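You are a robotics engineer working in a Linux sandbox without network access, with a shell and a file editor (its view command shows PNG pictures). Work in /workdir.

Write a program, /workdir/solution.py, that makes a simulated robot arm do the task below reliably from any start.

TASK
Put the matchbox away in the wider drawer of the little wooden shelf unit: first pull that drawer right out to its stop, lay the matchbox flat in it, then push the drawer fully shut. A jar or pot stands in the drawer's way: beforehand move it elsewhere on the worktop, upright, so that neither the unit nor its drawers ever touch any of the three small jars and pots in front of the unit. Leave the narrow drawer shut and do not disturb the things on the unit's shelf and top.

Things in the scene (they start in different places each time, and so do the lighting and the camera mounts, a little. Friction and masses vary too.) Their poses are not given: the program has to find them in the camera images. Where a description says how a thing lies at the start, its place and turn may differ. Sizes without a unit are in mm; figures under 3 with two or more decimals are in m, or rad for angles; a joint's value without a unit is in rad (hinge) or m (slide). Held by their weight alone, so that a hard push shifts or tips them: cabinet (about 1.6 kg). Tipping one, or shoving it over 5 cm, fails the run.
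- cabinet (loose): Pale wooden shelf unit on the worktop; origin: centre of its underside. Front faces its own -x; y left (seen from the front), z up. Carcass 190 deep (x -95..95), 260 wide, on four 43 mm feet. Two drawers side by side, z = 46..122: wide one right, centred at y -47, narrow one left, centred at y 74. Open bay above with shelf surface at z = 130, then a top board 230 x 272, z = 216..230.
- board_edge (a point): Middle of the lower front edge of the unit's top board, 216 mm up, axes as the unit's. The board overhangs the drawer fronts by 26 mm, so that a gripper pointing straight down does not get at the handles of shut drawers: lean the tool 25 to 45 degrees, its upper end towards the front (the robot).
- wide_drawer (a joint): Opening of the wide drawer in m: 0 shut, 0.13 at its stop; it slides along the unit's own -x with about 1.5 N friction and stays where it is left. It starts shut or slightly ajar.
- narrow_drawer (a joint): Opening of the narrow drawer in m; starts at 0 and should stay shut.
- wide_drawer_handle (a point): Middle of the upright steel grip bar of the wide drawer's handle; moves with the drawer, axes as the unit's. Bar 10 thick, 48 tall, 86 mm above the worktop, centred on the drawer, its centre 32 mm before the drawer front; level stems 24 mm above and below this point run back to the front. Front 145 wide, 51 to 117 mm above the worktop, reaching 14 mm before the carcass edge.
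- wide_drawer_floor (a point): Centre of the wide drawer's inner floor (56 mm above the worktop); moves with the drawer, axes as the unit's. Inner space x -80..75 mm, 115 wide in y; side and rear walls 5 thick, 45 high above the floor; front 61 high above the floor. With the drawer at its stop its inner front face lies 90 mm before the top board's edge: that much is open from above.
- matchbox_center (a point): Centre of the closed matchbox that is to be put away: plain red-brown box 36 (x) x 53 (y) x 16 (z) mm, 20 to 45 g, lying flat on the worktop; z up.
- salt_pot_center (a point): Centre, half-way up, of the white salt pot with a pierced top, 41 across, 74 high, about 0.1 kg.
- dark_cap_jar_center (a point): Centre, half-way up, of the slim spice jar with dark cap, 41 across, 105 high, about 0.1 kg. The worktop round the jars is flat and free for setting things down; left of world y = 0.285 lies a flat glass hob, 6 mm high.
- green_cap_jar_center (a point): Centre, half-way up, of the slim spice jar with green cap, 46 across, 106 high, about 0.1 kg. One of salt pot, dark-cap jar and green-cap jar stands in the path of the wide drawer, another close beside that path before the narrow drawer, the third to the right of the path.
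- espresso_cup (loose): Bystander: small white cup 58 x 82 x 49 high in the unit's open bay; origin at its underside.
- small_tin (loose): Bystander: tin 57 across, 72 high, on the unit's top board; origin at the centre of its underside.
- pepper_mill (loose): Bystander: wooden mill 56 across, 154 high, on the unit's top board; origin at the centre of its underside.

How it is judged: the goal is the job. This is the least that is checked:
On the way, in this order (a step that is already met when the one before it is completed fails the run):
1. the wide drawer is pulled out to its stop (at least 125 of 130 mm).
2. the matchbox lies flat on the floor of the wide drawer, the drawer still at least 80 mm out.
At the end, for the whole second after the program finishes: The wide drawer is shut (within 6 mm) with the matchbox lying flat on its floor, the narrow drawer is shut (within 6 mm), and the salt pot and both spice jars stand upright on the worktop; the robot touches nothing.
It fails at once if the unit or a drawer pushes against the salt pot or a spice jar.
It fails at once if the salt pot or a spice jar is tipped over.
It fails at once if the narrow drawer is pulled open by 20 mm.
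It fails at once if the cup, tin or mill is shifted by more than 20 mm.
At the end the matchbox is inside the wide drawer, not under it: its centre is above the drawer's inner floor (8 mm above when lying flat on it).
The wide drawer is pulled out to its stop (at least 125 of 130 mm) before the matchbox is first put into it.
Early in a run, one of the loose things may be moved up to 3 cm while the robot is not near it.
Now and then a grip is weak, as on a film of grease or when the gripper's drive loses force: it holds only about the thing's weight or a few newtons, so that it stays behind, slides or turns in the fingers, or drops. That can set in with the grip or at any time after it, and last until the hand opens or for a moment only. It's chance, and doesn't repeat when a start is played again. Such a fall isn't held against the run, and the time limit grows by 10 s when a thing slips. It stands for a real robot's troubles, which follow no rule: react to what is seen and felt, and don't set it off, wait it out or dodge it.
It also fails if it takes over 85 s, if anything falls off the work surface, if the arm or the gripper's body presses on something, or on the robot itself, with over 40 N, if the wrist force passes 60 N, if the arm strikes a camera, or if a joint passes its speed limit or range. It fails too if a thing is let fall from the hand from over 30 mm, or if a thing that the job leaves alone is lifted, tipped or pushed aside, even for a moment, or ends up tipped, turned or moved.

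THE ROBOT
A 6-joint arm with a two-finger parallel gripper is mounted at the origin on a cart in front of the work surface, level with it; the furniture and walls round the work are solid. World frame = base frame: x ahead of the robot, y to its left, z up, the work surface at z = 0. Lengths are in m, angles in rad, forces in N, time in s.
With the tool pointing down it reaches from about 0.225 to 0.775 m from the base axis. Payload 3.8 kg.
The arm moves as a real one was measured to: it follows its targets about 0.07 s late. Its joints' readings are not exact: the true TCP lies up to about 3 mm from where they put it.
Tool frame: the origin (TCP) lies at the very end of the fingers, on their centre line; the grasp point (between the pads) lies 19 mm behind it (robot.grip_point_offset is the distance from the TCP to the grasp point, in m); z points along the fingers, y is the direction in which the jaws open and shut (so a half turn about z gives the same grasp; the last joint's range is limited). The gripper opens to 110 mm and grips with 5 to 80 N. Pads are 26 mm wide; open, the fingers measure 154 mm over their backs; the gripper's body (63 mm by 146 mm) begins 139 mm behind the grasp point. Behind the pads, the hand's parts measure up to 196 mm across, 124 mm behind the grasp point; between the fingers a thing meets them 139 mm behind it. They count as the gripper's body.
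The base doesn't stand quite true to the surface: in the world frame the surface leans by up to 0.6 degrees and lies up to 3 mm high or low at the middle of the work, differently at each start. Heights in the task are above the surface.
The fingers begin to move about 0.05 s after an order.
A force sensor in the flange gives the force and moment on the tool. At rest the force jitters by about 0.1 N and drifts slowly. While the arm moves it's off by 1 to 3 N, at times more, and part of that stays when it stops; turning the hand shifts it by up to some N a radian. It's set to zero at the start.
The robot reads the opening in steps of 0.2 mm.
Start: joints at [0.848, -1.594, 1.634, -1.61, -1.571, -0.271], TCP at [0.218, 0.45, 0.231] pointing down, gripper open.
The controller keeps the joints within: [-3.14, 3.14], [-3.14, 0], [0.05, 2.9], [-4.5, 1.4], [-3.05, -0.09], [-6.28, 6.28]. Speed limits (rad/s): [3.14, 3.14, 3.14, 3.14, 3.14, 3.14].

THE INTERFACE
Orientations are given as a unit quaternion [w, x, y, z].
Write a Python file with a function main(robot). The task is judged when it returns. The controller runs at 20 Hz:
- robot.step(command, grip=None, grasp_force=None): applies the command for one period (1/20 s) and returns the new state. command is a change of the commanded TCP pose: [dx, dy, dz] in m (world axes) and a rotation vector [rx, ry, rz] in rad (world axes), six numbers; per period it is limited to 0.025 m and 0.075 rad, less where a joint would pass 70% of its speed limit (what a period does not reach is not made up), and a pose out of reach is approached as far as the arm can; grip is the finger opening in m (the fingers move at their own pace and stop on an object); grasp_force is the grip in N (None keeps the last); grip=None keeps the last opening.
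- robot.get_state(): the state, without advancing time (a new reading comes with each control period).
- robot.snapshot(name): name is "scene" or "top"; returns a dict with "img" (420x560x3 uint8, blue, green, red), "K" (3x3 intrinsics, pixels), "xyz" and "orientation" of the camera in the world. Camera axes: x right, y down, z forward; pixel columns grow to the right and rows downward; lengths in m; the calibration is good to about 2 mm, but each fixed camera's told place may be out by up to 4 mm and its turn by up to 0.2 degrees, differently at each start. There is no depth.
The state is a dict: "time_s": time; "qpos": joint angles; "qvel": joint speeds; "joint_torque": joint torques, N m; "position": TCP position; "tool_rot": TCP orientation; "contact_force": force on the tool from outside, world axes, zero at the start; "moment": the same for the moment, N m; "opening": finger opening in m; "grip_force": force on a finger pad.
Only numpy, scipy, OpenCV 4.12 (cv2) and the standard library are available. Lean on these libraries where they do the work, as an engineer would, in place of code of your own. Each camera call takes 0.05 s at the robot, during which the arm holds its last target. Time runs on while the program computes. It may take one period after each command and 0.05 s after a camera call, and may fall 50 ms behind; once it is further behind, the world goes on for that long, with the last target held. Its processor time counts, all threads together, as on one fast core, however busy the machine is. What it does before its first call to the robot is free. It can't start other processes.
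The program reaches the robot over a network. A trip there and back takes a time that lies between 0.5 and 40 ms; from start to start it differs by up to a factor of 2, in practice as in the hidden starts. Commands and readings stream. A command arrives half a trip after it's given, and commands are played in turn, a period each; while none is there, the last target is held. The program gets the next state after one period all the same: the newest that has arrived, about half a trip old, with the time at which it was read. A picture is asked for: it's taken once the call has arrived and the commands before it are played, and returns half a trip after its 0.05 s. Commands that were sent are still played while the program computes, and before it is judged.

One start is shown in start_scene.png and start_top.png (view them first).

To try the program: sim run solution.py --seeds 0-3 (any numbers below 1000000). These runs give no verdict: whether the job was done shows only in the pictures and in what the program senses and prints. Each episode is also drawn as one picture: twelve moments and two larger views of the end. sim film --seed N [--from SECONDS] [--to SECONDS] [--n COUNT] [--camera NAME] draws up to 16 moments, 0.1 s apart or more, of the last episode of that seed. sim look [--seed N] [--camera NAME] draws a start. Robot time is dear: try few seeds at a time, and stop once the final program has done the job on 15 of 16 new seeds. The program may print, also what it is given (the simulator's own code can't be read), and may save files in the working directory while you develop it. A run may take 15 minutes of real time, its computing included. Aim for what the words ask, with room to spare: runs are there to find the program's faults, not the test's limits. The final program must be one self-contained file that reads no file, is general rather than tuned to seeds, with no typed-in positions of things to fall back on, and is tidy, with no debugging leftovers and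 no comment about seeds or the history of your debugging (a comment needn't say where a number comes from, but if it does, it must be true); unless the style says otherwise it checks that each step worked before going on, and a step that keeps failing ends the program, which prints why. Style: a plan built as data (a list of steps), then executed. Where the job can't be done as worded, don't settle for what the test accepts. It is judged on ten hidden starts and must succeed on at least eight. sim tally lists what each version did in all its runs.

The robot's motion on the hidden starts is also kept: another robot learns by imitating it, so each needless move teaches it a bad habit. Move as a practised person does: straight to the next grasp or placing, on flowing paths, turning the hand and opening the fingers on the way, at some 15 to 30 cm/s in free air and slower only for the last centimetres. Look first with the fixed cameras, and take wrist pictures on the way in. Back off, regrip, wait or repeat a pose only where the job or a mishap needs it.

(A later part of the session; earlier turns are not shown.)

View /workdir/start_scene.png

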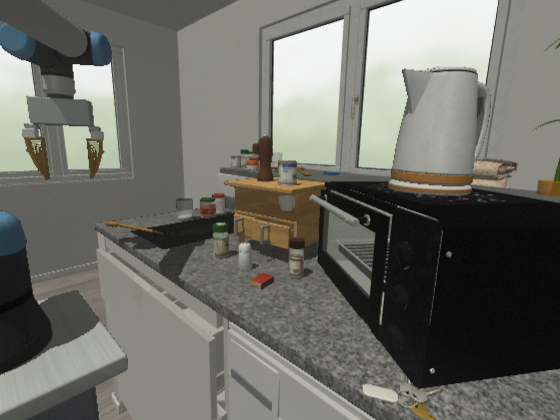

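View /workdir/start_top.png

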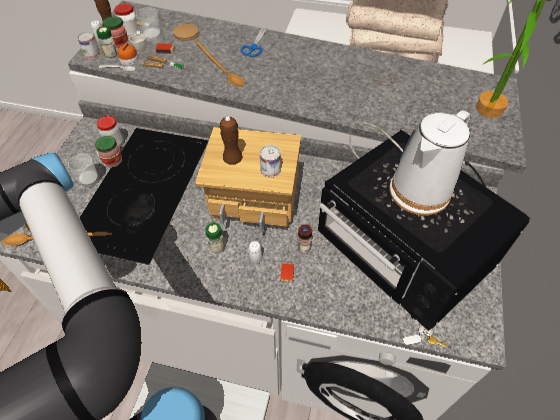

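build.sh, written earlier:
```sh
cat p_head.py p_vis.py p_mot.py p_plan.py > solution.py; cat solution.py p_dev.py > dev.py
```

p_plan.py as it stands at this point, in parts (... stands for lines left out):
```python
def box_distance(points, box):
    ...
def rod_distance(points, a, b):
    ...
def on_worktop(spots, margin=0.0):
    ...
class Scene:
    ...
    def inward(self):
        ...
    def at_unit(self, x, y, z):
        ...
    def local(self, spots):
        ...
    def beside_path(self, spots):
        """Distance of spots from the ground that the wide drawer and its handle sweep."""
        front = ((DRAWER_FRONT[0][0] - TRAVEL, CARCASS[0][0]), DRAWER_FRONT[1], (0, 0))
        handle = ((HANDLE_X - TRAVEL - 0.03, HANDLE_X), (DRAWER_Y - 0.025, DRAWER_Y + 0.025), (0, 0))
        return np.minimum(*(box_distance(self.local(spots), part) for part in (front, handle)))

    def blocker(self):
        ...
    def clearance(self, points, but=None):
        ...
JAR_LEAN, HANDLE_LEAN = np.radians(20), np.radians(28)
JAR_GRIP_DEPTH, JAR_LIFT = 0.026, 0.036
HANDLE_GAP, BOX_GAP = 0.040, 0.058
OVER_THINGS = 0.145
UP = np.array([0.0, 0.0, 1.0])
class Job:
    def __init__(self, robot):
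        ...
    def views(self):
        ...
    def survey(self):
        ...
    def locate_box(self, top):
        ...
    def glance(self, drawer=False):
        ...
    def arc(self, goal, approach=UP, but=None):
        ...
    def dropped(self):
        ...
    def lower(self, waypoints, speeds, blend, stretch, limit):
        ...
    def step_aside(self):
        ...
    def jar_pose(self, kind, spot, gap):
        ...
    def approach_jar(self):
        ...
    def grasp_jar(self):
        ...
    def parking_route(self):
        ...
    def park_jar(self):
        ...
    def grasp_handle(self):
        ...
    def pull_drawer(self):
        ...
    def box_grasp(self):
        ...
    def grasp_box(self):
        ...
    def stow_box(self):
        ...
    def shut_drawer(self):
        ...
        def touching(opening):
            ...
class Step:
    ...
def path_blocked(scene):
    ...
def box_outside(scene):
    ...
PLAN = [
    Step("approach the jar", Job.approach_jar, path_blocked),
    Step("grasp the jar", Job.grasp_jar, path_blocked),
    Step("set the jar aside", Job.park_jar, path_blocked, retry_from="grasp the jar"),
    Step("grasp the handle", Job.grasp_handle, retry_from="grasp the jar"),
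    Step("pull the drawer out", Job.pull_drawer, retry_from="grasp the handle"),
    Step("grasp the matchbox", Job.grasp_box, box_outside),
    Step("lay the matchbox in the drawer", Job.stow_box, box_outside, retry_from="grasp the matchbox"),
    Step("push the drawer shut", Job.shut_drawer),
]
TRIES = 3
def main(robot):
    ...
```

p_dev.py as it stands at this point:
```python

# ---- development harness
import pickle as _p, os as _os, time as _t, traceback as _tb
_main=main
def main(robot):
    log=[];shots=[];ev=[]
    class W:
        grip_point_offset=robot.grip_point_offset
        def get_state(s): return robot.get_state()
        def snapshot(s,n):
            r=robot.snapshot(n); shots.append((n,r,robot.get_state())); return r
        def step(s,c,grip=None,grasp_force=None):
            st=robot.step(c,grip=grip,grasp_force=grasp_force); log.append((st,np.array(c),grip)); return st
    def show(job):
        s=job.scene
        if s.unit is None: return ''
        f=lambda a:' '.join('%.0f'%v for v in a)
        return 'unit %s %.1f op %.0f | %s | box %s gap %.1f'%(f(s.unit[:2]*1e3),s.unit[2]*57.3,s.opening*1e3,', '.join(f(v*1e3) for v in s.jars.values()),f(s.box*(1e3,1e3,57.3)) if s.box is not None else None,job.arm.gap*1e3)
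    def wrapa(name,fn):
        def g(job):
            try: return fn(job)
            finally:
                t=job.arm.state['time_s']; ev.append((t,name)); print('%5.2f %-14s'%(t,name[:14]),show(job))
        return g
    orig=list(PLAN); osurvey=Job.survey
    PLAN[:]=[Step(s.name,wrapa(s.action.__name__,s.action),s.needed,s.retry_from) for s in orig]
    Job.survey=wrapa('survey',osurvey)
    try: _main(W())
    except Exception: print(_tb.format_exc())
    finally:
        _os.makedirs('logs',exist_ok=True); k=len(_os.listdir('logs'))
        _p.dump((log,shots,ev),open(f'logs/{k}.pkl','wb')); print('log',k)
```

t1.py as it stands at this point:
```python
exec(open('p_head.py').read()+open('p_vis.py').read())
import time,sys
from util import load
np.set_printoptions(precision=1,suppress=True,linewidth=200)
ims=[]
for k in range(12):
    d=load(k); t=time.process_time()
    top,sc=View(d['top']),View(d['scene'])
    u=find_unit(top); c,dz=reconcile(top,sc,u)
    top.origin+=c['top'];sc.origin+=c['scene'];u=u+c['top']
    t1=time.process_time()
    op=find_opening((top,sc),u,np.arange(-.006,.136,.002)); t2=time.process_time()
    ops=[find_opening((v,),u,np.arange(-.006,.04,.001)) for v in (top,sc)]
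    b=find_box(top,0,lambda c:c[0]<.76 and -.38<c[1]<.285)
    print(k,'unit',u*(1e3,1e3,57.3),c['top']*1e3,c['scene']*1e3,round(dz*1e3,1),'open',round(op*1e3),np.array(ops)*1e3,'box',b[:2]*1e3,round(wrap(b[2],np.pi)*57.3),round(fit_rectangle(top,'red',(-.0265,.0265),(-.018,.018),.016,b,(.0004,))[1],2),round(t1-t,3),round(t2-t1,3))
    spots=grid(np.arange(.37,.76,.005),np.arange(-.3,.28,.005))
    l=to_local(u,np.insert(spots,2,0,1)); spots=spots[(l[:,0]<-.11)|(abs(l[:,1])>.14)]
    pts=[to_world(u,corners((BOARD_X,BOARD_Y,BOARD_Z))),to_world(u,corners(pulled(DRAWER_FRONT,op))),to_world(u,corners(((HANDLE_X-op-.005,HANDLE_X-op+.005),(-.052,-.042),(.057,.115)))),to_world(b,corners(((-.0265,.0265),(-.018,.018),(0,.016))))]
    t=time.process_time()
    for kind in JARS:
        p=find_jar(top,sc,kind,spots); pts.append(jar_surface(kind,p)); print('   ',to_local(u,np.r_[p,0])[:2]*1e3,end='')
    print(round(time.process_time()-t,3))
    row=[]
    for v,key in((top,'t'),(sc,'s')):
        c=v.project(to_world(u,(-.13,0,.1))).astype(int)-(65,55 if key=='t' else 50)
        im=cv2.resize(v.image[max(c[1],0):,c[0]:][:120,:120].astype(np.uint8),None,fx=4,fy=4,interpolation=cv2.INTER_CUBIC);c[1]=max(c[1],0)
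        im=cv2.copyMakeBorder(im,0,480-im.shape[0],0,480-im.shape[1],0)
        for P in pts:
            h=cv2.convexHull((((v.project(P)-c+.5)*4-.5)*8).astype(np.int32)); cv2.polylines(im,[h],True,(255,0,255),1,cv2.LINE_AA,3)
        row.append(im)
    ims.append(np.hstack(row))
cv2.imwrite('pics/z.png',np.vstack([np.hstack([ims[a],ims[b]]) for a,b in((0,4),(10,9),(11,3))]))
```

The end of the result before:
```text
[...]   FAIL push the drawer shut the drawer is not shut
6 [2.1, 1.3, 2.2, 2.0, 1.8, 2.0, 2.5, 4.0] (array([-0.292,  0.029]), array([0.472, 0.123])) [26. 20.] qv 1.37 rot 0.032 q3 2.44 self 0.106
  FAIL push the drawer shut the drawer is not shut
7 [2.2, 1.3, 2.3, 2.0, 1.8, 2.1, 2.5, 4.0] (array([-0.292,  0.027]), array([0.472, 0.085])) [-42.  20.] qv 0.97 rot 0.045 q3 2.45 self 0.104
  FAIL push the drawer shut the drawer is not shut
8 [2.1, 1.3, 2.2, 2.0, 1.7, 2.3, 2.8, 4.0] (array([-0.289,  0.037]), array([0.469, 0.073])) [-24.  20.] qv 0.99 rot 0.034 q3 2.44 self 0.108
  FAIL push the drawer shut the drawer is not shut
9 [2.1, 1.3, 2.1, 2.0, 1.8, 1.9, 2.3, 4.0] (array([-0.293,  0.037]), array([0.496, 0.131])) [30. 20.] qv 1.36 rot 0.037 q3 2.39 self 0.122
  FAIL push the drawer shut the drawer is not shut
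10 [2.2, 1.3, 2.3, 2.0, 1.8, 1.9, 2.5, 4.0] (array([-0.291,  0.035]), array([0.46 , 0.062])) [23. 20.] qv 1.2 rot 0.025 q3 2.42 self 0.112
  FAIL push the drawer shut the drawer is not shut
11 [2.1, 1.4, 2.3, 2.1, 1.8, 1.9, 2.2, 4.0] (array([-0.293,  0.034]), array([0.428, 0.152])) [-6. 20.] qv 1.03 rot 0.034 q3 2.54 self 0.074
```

```bash
cd /workdir; sed -i 's/(DRAWER_Y - 0.025, DRAWER_Y + 0.025)/(DRAWER_Y - 0.045, DRAWER_Y + 0.045)/; /pose_back/d' p_plan.py; sh build.sh; sim run dev.py --seeds 0-1; ls pics
```

```text
seed 0: ran (25.82 s, 0.13 s of it while the program computed)
  peaks (forces smoothed over 0.04 s; joint_speed as a share of its limit): {'wrist_N': 23.15, 'joint_speed': 0.32}
  printed:
     0.16 survey         unit 755 39 -1.1 op 14 | 585 -131, 565 124, 559 -6 | box 478 -246 151 gap 110.5
     2.65 approach_jar   unit 755 39 -1.1 op 14 | 585 -131, 565 124, 559 -6 | box 478 -246 151 gap 80.0
     4.20 grasp_jar      unit 755 39 -1.1 op 14 | 585 -131, 565 124, 559 -6 | box 478 -246 151 gap 32.3
     6.73 park_jar       unit 755 39 -1.1 op 14 | 585 -131, 565 124, 469 94 | box 481 -263 151 gap 54.1
     8.83 grasp_handle   unit 755 39 -1.1 op 14 | 585 -131, 565 124, 469 94 | box 481 -263 151 gap 7.4
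    10.83 pull_drawer    unit 755 39 -1.1 op 14 | 585 -131, 565 124, 469 94 | box 481 -263 151 gap 7.4
    'pull the drawer out' failed: the drawer did not come to its stop
    12.72 survey         unit 741 38 -1.7 op 130 | 585 -131, 565 123, 471 95 | box 481 -263 150 gap 30.0
    14.89 grasp_handle   unit 741 38 -1.7 op 130 | 585 -131, 565 123, 471 95 | box 481 -263 150 gap 7.4
    15.22 pull_drawer    unit 740 38 -1.9 op 130 | 585 -131, 565 123, 471 95 | box 481 -263 149 gap 36.1
    17.73 grasp_box      unit 740 38 -1.9 op 130 | 585 -131, 565 123, 471 95 | box 481 -263 149 gap 35.3
    20.52 stow_box       unit 740 38 -1.9 op 130 | 585 -131, 565 123, 471 95 | box 481 -263 149 gap 45.7
    24.51 shut_drawer    unit 742 38 -1.7 op 0 | 585 -131, 565 123, 471 95 | box 481 -263 149 gap 39.9
    The matchbox is put away.
    log 1
seed 1: ran (21.9 s, 0.07 s of it while the program computed)
  peaks (forces smoothed over 0.04 s; joint_speed as a share of its limit): {'wrist_N': 24.07, 'joint_speed': 0.3}
  printed:
     0.15 survey         unit 785 122 18.8 op 6 | 550 126, 727 -86, 602 17 | box 475 -268 169 gap 110.5
     2.48 approach_jar   unit 785 122 18.6 op 6 | 550 126, 727 -86, 602 17 | box 475 -268 169 gap 80.0
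     4.03 grasp_jar      unit 785 122 18.6 op 6 | 550 126, 727 -86, 602 17 | box 475 -268 169 gap 32.3
     6.60 park_jar       unit 785 122 18.8 op 6 | 550 126, 727 -86, 472 67 | box 498 -278 169 gap 53.8
     8.80 grasp_handle   unit 785 122 18.8 op 6 | 550 126, 727 -86, 472 67 | box 498 -278 169 gap 7.3
    10.67 pull_drawer    unit 782 121 18.4 op 130 | 550 126, 727 -86, 472 67 | box 498 -278 169 gap 38.4
    13.17 grasp_box      unit 782 121 18.4 op 130 | 550 126, 727 -86, 472 67 | box 498 -278 169 gap 35.3
    16.17 stow_box       unit 782 121 18.4 op 130 | 550 126, 727 -86, 472 67 | box 498 -278 169 gap 43.6
    20.58 shut_drawer    unit 785 123 18.7 op 0 | 550 126, 727 -86, 472 67 | box 498 -278 169 gap 39.9
    The matchbox is put away.
    log 0
seed 0 drawn, picture: /workdir/pics/film_14_0.png
seed 1 drawn, picture: /workdir/pics/film_14_1.png
2 run
film_14_0.png
film_14_1.png
look_1.png
look_2.png
look_3.png
look_4.png
look_5.png
look_6.png
look_7.png
m_scene.png
m_top.png
z.png
z2.png
```

View /workdir/pics/film_14_0.png

```bash
cd /workdir; cat > plot.py <<'E'
import sys,pickle,numpy as np,cv2
def plot(k,t0=0,t1=99):
    log,shots,ev=pickle.load(open(f'logs/{k}.pkl','rb'))
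    t=np.array([s['time_s'] for s,_,_ in log]);P=np.array([s['position'] for s,_,_ in log]);F=np.array([s['contact_force'] for s,_,_ in log])
    V=np.diff(P,axis=0,prepend=P[:1])/np.maximum(np.diff(t,prepend=0),.01)[:,None]
    G=np.array([[s['opening']*1e3,s['grip_force']] for s,_,_ in log])
    t1=min(t1,t[-1]);W=2000;out=[]
    for D,lo,hi,st,H in((F,-10,10,2,420),(V*100,-30,30,10,200),(G,0,80,20,160)):
        im=np.full((H,W,3),255,np.uint8);X=lambda t:(t-t0)/(t1-t0)*W;Y=lambda v:H-(v-lo)/(hi-lo)*H
        for v in range(lo,hi,st): cv2.line(im,(0,int(Y(v))),(W,int(Y(v))),(215,)*3);cv2.putText(im,str(v),(0,int(Y(v))),0,.4,0)
        for s in range(int(t0),int(t1)+1): cv2.putText(im,str(s),(int(X(s)),H-2),0,.4,0)
        for te,n in ev: cv2.line(im,(int(X(te)),0),(int(X(te)),H),(120,)*3);cv2.putText(im,n,(int(X(te))-95,12),0,.4,0)
        for c,col in zip(D.T,((0,0,255),(0,160,0),(255,0,0))): cv2.polylines(im,[np.c_[X(t),Y(c)].astype(np.int32)],False,col,1,cv2.LINE_AA)
        out.append(im)
    return np.vstack(out)
cv2.imwrite('pics/z.png',np.vstack([plot(k) for k in sys.argv[1:]]))
E
cat > dump.py <<'E'
import sys,pickle,numpy as np
np.set_printoptions(precision=1,suppress=True,linewidth=200,floatmode='fixed')
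log,shots,ev=pickle.load(open(f'logs/{sys.argv[1]}.pkl','rb'))
c=np.array([.2182846,.449829,.23110136]);w=list(map(float,sys.argv[2:]))
for s,d,g in log:
    c=c+d[:3]
    if any(a<=s['time_s']<=b for a,b in zip(w[::2],w[1::2])): print('%.2f'%s['time_s'],s['position']*1e3,'err',(c-s['position'])*1e3,'F',s['contact_force'],'g %.1f/%.1f %.1fN'%(s['opening']*1e3,g*1e3,s['grip_force']))
E
python3 plot.py 0 1; python3 dump.py 0 3.6 4.1 5.7 6.6 8.1 8.9 9.6 10.7 12.4 13.2 15.3 16.2 18.8 19.7
```

View /workdir/pics/z.png

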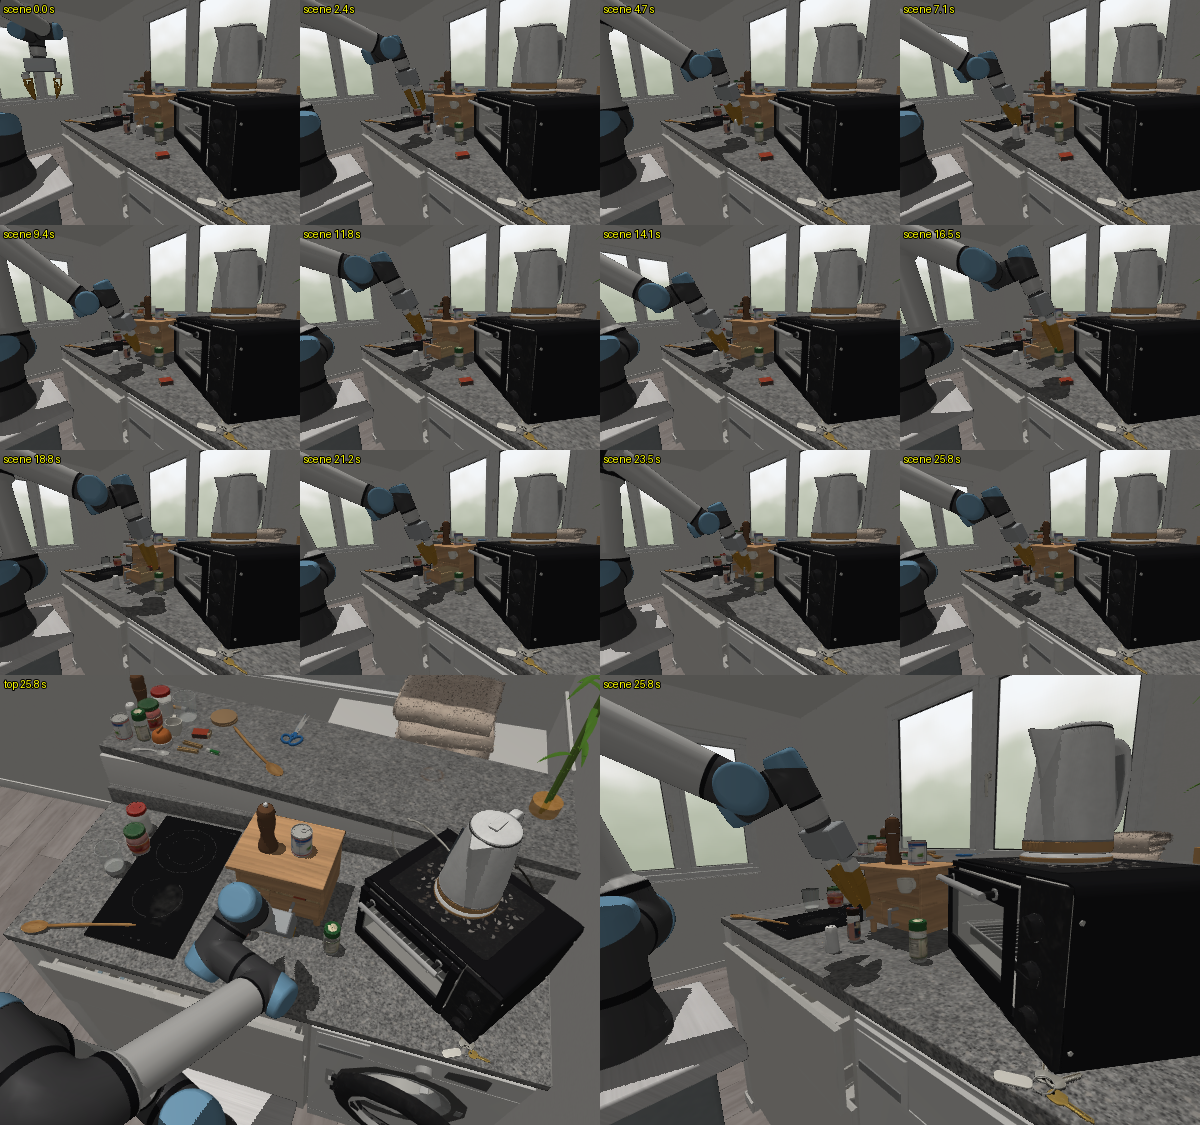

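```text
3.63 [604.9  18.6  63.4] err [  0.2  -0.2 -12.0] F [-3.5 -1.2 -2.4] g 71.1/71.0 0.0N
3.68 [605.0  18.4  56.8] err [ 0.1 -0.0 -8.5] F [-4.6 -0.8 -3.1] g 71.0/71.0 0.0N
3.73 [604.9  18.4  51.5] err [ 0.2 -0.0 -4.3] F [-3.7 -0.3 -2.4] g 71.0/71.0 0.0N
3.78 [604.8  18.4  48.4] err [ 0.3 -0.0 -1.2] F [-4.0  0.2 -2.1] g 71.0/0.0 0.0N
3.83 [604.8  18.4  47.1] err [ 0.3 -0.0  0.0] F [-4.5 -0.2 -2.2] g 69.5/0.0 0.0N
3.88 [604.9  18.4  46.9] err [ 0.2 -0.0  0.2] F [-4.2 -0.5 -1.1] g 56.8/0.0 0.0N
3.93 [605.0  18.4  47.0] err [ 0.1 -0.0  0.1] F [-4.6 -0.3 -0.9] g 38.8/0.0 0.0N
3.98 [605.0  18.4  47.1] err [ 0.1 -0.0  0.1] F [-4.6 -0.4 -1.5] g 32.3/0.0 19.9N
4.03 [605.0  18.4  47.1] err [ 0.1 -0.0  0.1] F [-4.4 -0.7 -1.6] g 32.3/0.0 19.9N
4.08 [605.0  18.4  47.1] err [-0.0 -0.0  1.2] F [-4.4 -0.5 -1.5] g 32.3/0.0 19.9N
5.73 [474.9  68.4  69.2] err [ 0.2 -0.0 -3.2] F [-4.6 -0.2 -1.8] g 32.3/0.0 19.9N
5.78 [474.9  68.4  67.5] err [ 0.2 -0.0 -3.2] F [-3.9 -1.1 -2.4] g 32.3/0.0 19.9N
5.83 [474.9  68.4  65.8] err [ 0.2 -0.0 -3.2] F [-4.0 -1.0 -2.2] g 32.3/0.0 19.9N
5.88 [474.9  68.4  64.1] err [ 0.2 -0.0 -3.2] F [-4.6 -0.6 -2.5] g 32.3/0.0 19.9N
5.93 [474.9  68.4  62.3] err [ 0.2 -0.0 -3.2] F [-4.4 -0.4 -2.3] g 32.3/0.0 19.9N
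5.98 [474.9  68.4  60.6] err [ 0.2 -0.0 -3.2] F [-6.0 -1.4 -2.4] g 32.3/0.0 19.9N
6.03 [474.9  68.4  58.9] err [ 0.2 -0.0 -3.2] F [-4.3 -1.6 -1.4] g 32.3/0.0 19.9N
6.08 [474.9  68.4  57.2] err [ 0.1 -0.0 -3.2] F [-3.3 -1.2 -1.6] g 32.3/0.0 19.9N
6.13 [474.9  68.4  55.4] err [ 0.1 -0.0 -3.2] F [-4.0 -0.3 -2.6] g 32.3/0.0 19.9N
6.18 [474.9  68.4  53.7] err [ 0.2 -0.0 -3.2] F [-4.5 -0.9 -2.2] g 32.3/0.0 19.9N
6.23 [474.9  68.4  52.0] err [ 0.2 -0.0 -3.2] F [-4.7  0.0 -2.2] g 32.3/0.0 19.9N
6.28 [474.9  68.4  50.3] err [ 0.1 -0.0 -3.2] F [-4.7 -0.6 -2.7] g 32.3/0.0 19.9N
6.33 [474.9  68.4  48.5] err [ 0.2 -0.0 -3.2] F [-4.9 -0.4 -2.9] g 32.3/0.0 19.9N
6.38 [475.3  68.3  47.2] err [-0.2  0.1 -3.6] F [-9.5 -1.4 15.9] g 32.3/0.0 20.3N
6.43 [476.3  68.3  46.6] err [-1.2  0.1  0.6] F [-10.2   0.3  26.2] g 32.3/56.3 20.5N
8.10 [662.4  30.4  80.7] err [ 3.9  1.1 -6.8] F [-5.0 -0.9 -1.0] g 40.1/40.0 0.0N
8.15 [664.6  31.1  76.2] err [ 2.6  0.7 -4.1] F [-3.4 -1.2 -2.0] g 40.1/40.0 0.0N
8.20 [666.0  31.5  73.5] err [ 1.2  0.3 -1.5] F [-4.1  0.2 -2.1] g 39.9/30.0 0.0N
8.25 [666.8  31.8  72.1] err [ 0.4  0.0 -0.1] F [-5.0 -0.4 -2.1] g 38.4/27.0 0.0N
8.30 [667.1  31.9  71.8] err [ 0.2 -0.1  0.3] F [-5.1 -0.9 -1.0] g 32.0/24.0 0.0N
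8.35 [667.2  31.9  71.8] err [ 0.1 -0.0  0.2] F [-5.0 -1.2 -1.1] g 27.9/21.0 0.0N
8.40 [667.2  31.8  71.9] err [ 0.0 -0.0  0.1] F [-4.7 -1.1 -0.9] g 24.4/18.0 0.0N
8.45 [667.2  31.8  72.0] err [ 0.0 -0.0  0.1] F [-4.8 -0.9 -1.3] g 21.3/15.0 0.0N
8.50 [667.2  31.8  72.0] err [ 0.0 -0.0  0.0] F [-4.7 -1.0 -1.0] g 18.3/12.0 0.0N
8.55 [667.2  31.8  72.0] err [ 0.0 -0.0  0.0] F [-5.0 -0.9 -0.9] g 15.2/9.0 0.0N
8.60 [667.2  31.7  72.0] err [-0.0  0.1 -0.0] F [-4.1 -3.4 -1.6] g 12.2/6.0 1.9N
8.65 [667.3  31.3  72.1] err [-0.1  0.5 -0.1] F [-4.3 -5.0 -1.5] g 9.2/0.0 2.1N
8.70 [667.3  31.3  72.0] err [-0.1  0.5 -0.0] F [-4.8 -3.9 -1.1] g 7.3/0.0 25.0N
8.75 [667.3  31.3  72.0] err [-0.1  0.4 -0.0] F [-4.6 -3.9 -1.0] g 7.3/0.0 25.0N
8.80 [667.3  31.3  72.0] err [-0.1  0.5 -0.0] F [-4.9 -3.8 -1.3] g 7.3/0.0 25.0N
8.85 [667.3  31.3  72.1] err [-1.1  0.1 -0.0] F [-4.5 -3.7 -1.2] g 7.3/0.0 25.0N
8.90 [667.0  31.2  72.1] err [-3.9 -0.9 -0.0] F [-2.5 -2.6 -2.6] g 7.3/0.0 25.0N
9.60 [581.7   2.5  72.3] err [-13.5  -4.5  -0.3] F [-2.4  0.2  0.4] g 7.3/0.0 25.0N
9.65 [574.9   0.1  72.4] err [-11.7  -3.9  -0.3] F [-1.6 -1.5  0.3] g 7.3/0.0 25.0N
9.70 [568.6  -2.0  72.4] err [-8.5 -2.8 -0.4] F [-2.4 -0.8  1.5] g 7.3/0.0 25.0N
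9.75 [563.8  -3.7  72.4] err [-4.9 -1.5 -0.4] F [-3.9 -0.6  2.0] g 7.3/0.0 25.0N
9.80 [560.8  -4.7  72.4] err [-2.9 -0.8 -0.4] F [-4.3 -1.5  2.0] g 7.3/0.0 25.0N
9.85 [559.2  -5.2  72.5] err [-2.2 -0.6 -0.4] F [-3.4 -0.8  0.8] g 7.3/0.0 25.0N
9.90 [558.2  -5.6  72.5] err [-2.2 -0.5 -0.5] F [-3.4 -0.8  0.6] g 7.3/0.0 25.0N
9.95 [557.3  -5.9  72.5] err [-2.2 -0.6 -0.5] F [-3.0 -0.9  0.6] g 7.3/0.0 25.0N
10.00 [556.4  -6.2  72.5] err [-2.2 -0.6 -0.5] F [-2.4 -0.7  0.7] g 7.3/0.0 25.0N
10.05 [555.5  -6.5  72.5] err [-2.2 -0.6 -0.5] F [-1.8 -0.6  1.8] g 7.3/0.0 25.0N
10.10 [554.6  -6.8  72.5] err [-2.2 -0.6 -0.5] F [-2.0 -0.9  1.2] g 7.3/0.0 25.0N
10.15 [553.6  -7.2  72.5] err [-2.2 -0.6 -0.5] F [-2.1 -1.0  2.1] g 7.3/0.0 25.0N
10.20 [552.7  -7.5  72.5] err [-2.2 -0.6 -0.5] F [-1.7 -0.8  1.9] g 7.3/0.0 25.0N
10.25 [551.8  -7.8  72.5] err [-2.2 -0.6 -0.5] F [-2.2 -1.0  1.3] g 7.3/0.0 25.0N
10.30 [550.9  -8.1  72.5] err [-2.2 -0.6 -0.5] F [-1.6 -1.3  1.0] g 7.3/0.0 25.0N
10.35 [549.9  -8.4  72.5] err [-2.2 -0.6 -0.5] F [-2.3 -1.3  1.5] g 7.3/0.0 25.0N
10.40 [549.1  -8.6  72.6] err [-2.3 -0.7 -0.5] F [ 1.0  1.2 -0.1] g 7.3/0.0 25.0N
10.45 [548.2  -8.8  72.5] err [0.9 0.2 0.0] F [0.3 1.6 0.6] g 7.3/40.0 25.0N
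10.67 [549.1  -8.6  72.6] err [-0.0 -0.0 -0.0] F [-4.1 -0.6 -1.4] g 38.4/40.0 0.0N
12.42 [ 501.5 -278.8   42.7] err [  0.1  -0.0 -16.6] F [-7.5 -0.0 -0.5] g 57.9/58.0 0.0N
12.47 [ 501.5 -278.7   33.2] err [  0.2  -0.2 -12.2] F [-7.1  1.4 -1.4] g 58.1/58.0 0.0N
12.52 [ 501.4 -278.6   25.9] err [ 0.2 -0.2 -7.8] F [-7.7  1.0 -0.1] g 58.1/58.0 0.0N
12.57 [ 501.4 -278.6   20.9] err [ 0.3 -0.3 -4.3] F [-6.5  1.0 -1.6] g 58.1/58.0 0.0N
12.62 [ 501.4 -278.6   18.0] err [ 0.2 -0.2 -2.8] F [-6.4  1.1 -1.3] g 58.1/58.0 0.0N
12.67 [ 501.5 -278.8   16.3] err [ 0.1 -0.1 -2.6] F [-6.7  1.0 -0.3] g 58.1/58.0 0.0N
12.72 [ 501.6 -278.8   14.9] err [ 0.1 -0.1 -2.7] F [-7.5  0.2 -0.4] g 58.1/58.0 0.0N
12.77 [ 501.6 -278.8   13.4] err [ 0.0 -0.0 -2.8] F [-7.8  0.2 -0.5] g 58.1/58.0 0.0N
12.82 [ 501.6 -278.9   12.0] err [ 0.0 -0.0 -2.9] F [-6.5  0.7 -1.3] g 58.1/58.0 0.0N
12.87 [ 501.7 -278.9   10.5] err [ 0.0 -0.0 -2.7] F [-6.3  0.8 -1.6] g 58.1/58.0 0.0N
12.92 [ 501.7 -278.9    9.1] err [ 0.0 -0.0 -2.0] F [-6.1  0.7 -0.8] g 58.1/58.0 0.1N
12.97 [ 501.7 -278.9    8.0] err [-0.0  0.0 -0.9] F [-6.6  1.0  0.9] g 58.1/0.0 1.1N
13.02 [ 501.8 -278.9    7.5] err [-0.1  0.1 -0.4] F [-6.9 -0.1  2.6] g 56.4/0.0 2.0N
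13.07 [ 501.9 -279.0    7.4] err [-0.2  0.2 -0.4] F [-6.4  0.2  3.0] g 43.7/0.0 2.0N
13.12 [ 501.9 -279.1    7.5] err [-0.3  0.2 -0.4] F [-6.4  0.5  2.4] g 35.3/0.0 21.6N
13.17 [ 501.9 -279.1    7.5] err [-0.3  0.2 -0.4] F [-6.6  0.6  2.5] g 35.3/0.0 21.6N
15.32 [646.2  26.3 107.8] err [  0.0   0.0 -14.5] F [-4.0 -0.0 -3.1] g 35.3/0.0 20.0N
15.37 [646.3  26.4 100.3] err [ -0.0  -0.1 -14.5] F [-3.6 -2.2 -1.1] g 35.3/0.0 20.0N
15.42 [646.3  26.4  92.7] err [ -0.0  -0.1 -13.5] F [-3.6 -1.8 -0.2] g 35.3/0.0 20.0N
15.47 [646.2  26.3  85.5] err [  0.0  -0.0 -10.6] F [-5.2 -1.9 -2.4] g 35.3/0.0 20.0N
15.52 [646.1  26.4  79.2] err [ 0.2 -0.1 -6.4] F [-5.1 -0.2 -2.5] g 35.3/0.0 20.0N
15.57 [646.0  26.4  74.9] err [ 0.3 -0.1 -3.3] F [-5.1 -0.9 -3.4] g 35.3/0.0 20.0N
15.62 [646.0  26.3  72.6] err [ 0.2 -0.0 -2.3] F [-5.2 -1.4 -2.5] g 35.3/0.0 20.0N
15.67 [646.1  26.3  71.2] err [ 0.2 -0.0 -2.2] F [-5.1 -0.9 -2.3] g 35.3/0.0 20.0N
15.72 [646.2  26.3  70.0] err [ 0.1 -0.0 -2.2] F [-4.8 -0.8 -2.1] g 35.3/0.0 20.0N
15.77 [646.2  26.3  68.8] err [ 0.1 -0.0 -2.3] F [-4.7 -0.1 -2.6] g 35.3/0.0 20.0N
15.82 [646.2  26.3  67.6] err [ 0.0 -0.0 -2.3] F [-4.9 -0.8 -2.7] g 35.3/0.0 20.0N
15.87 [646.2  26.3  66.4] err [ 0.0 -0.0 -2.4] F [-5.4 -1.5 -1.7] g 35.3/0.0 20.0N
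15.92 [646.2  26.3  65.2] err [ 0.0 -0.0 -2.4] F [-4.8 -0.6 -2.1] g 35.3/0.0 20.0N
15.97 [646.2  26.3  63.9] err [ 0.0 -0.0 -2.4] F [-5.2 -1.2 -1.0] g 35.3/0.0 20.2N
16.02 [646.3  26.3  62.8] err [-0.1 -0.0 -2.5] F [-5.5 -1.3  1.5] g 35.3/0.0 21.4N
16.07 [646.7  26.3  62.1] err [-0.4 -0.0  0.7] F [-7.1 -0.6  8.7] g 35.3/47.3 22.2N
16.12 [646.7  26.4  62.1] err [-0.4 -0.1  0.7] F [-5.0 -1.9  1.4] g 37.0/47.3 4.9N
16.17 [646.5  26.3  62.8] err [-0.3  0.0  0.0] F [-4.5 -0.9  1.8] g 43.6/47.3 1.3N
18.82 [676.0  36.3  88.9] err [2.0 0.6 0.3] F [-6.3 -1.5 -2.0] g 39.9/40.0 0.8N
18.87 [676.9  36.6  88.9] err [2.0 0.6 0.2] F [-6.2 -1.5 -1.2] g 39.9/40.0 0.8N
18.92 [677.9  36.9  88.9] err [2.0 0.6 0.2] F [-6.3 -1.7 -1.5] g 39.9/40.0 0.8N
18.97 [678.8  37.2  88.9] err [2.0 0.6 0.2] F [-6.2 -1.6 -1.9] g 39.9/40.0 0.8N
19.02 [679.7  37.6  88.9] err [2.0 0.6 0.3] F [-6.4 -1.7 -1.8] g 39.9/40.0 0.8N
19.07 [680.7  37.9  88.9] err [2.0 0.6 0.2] F [-6.6 -1.9 -2.2] g 39.9/40.0 0.8N
19.12 [681.6  38.2  88.9] err [2.0 0.6 0.3] F [-6.7 -1.7 -2.3] g 39.9/40.0 0.8N
19.17 [682.6  38.5  88.9] err [2.0 0.6 0.2] F [-6.9 -2.0 -1.5] g 39.9/40.0 0.8N
19.22 [683.5  38.8  88.9] err [2.0 0.6 0.3] F [-6.2 -1.4 -1.6] g 39.9/40.0 0.8N
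19.27 [684.5  39.1  88.9] err [2.0 0.6 0.3] F [-5.9 -1.6 -2.1] g 39.9/40.0 0.8N
19.32 [685.4  39.5  88.9] err [2.0 0.6 0.3] F [-5.7 -1.3 -2.0] g 39.9/40.0 0.8N
19.37 [686.3  39.8  88.9] err [2.0 0.6 0.3] F [-5.6 -1.4 -2.2] g 39.9/40.0 0.8N
19.42 [687.3  40.1  88.9] err [2.0 0.6 0.3] F [-5.9 -1.2 -2.2] g 39.9/40.0 0.8N
19.47 [688.1  40.4  88.8] err [2.1 0.6 0.3] F [-9.3 -2.3 -1.7] g 39.9/40.0 2.3N
19.52 [688.9  40.6  88.7] err [2.3 0.7 0.5] F [-9.2 -2.8 -1.2] g 39.9/40.0 2.3N
19.57 [690.0  40.8  88.8] err [2.2 0.8 0.4] F [-8.5 -3.0 -1.6] g 39.9/40.0 2.1N
19.62 [690.9  41.1  88.7] err [2.2 0.8 0.4] F [-11.0  -3.3  -0.9] g 39.9/40.0 3.1N
19.67 [691.6  41.3  88.6] err [-0.8 -0.2  0.2] F [-15.4  -4.1   0.6] g 39.9/40.0 5.2N
```

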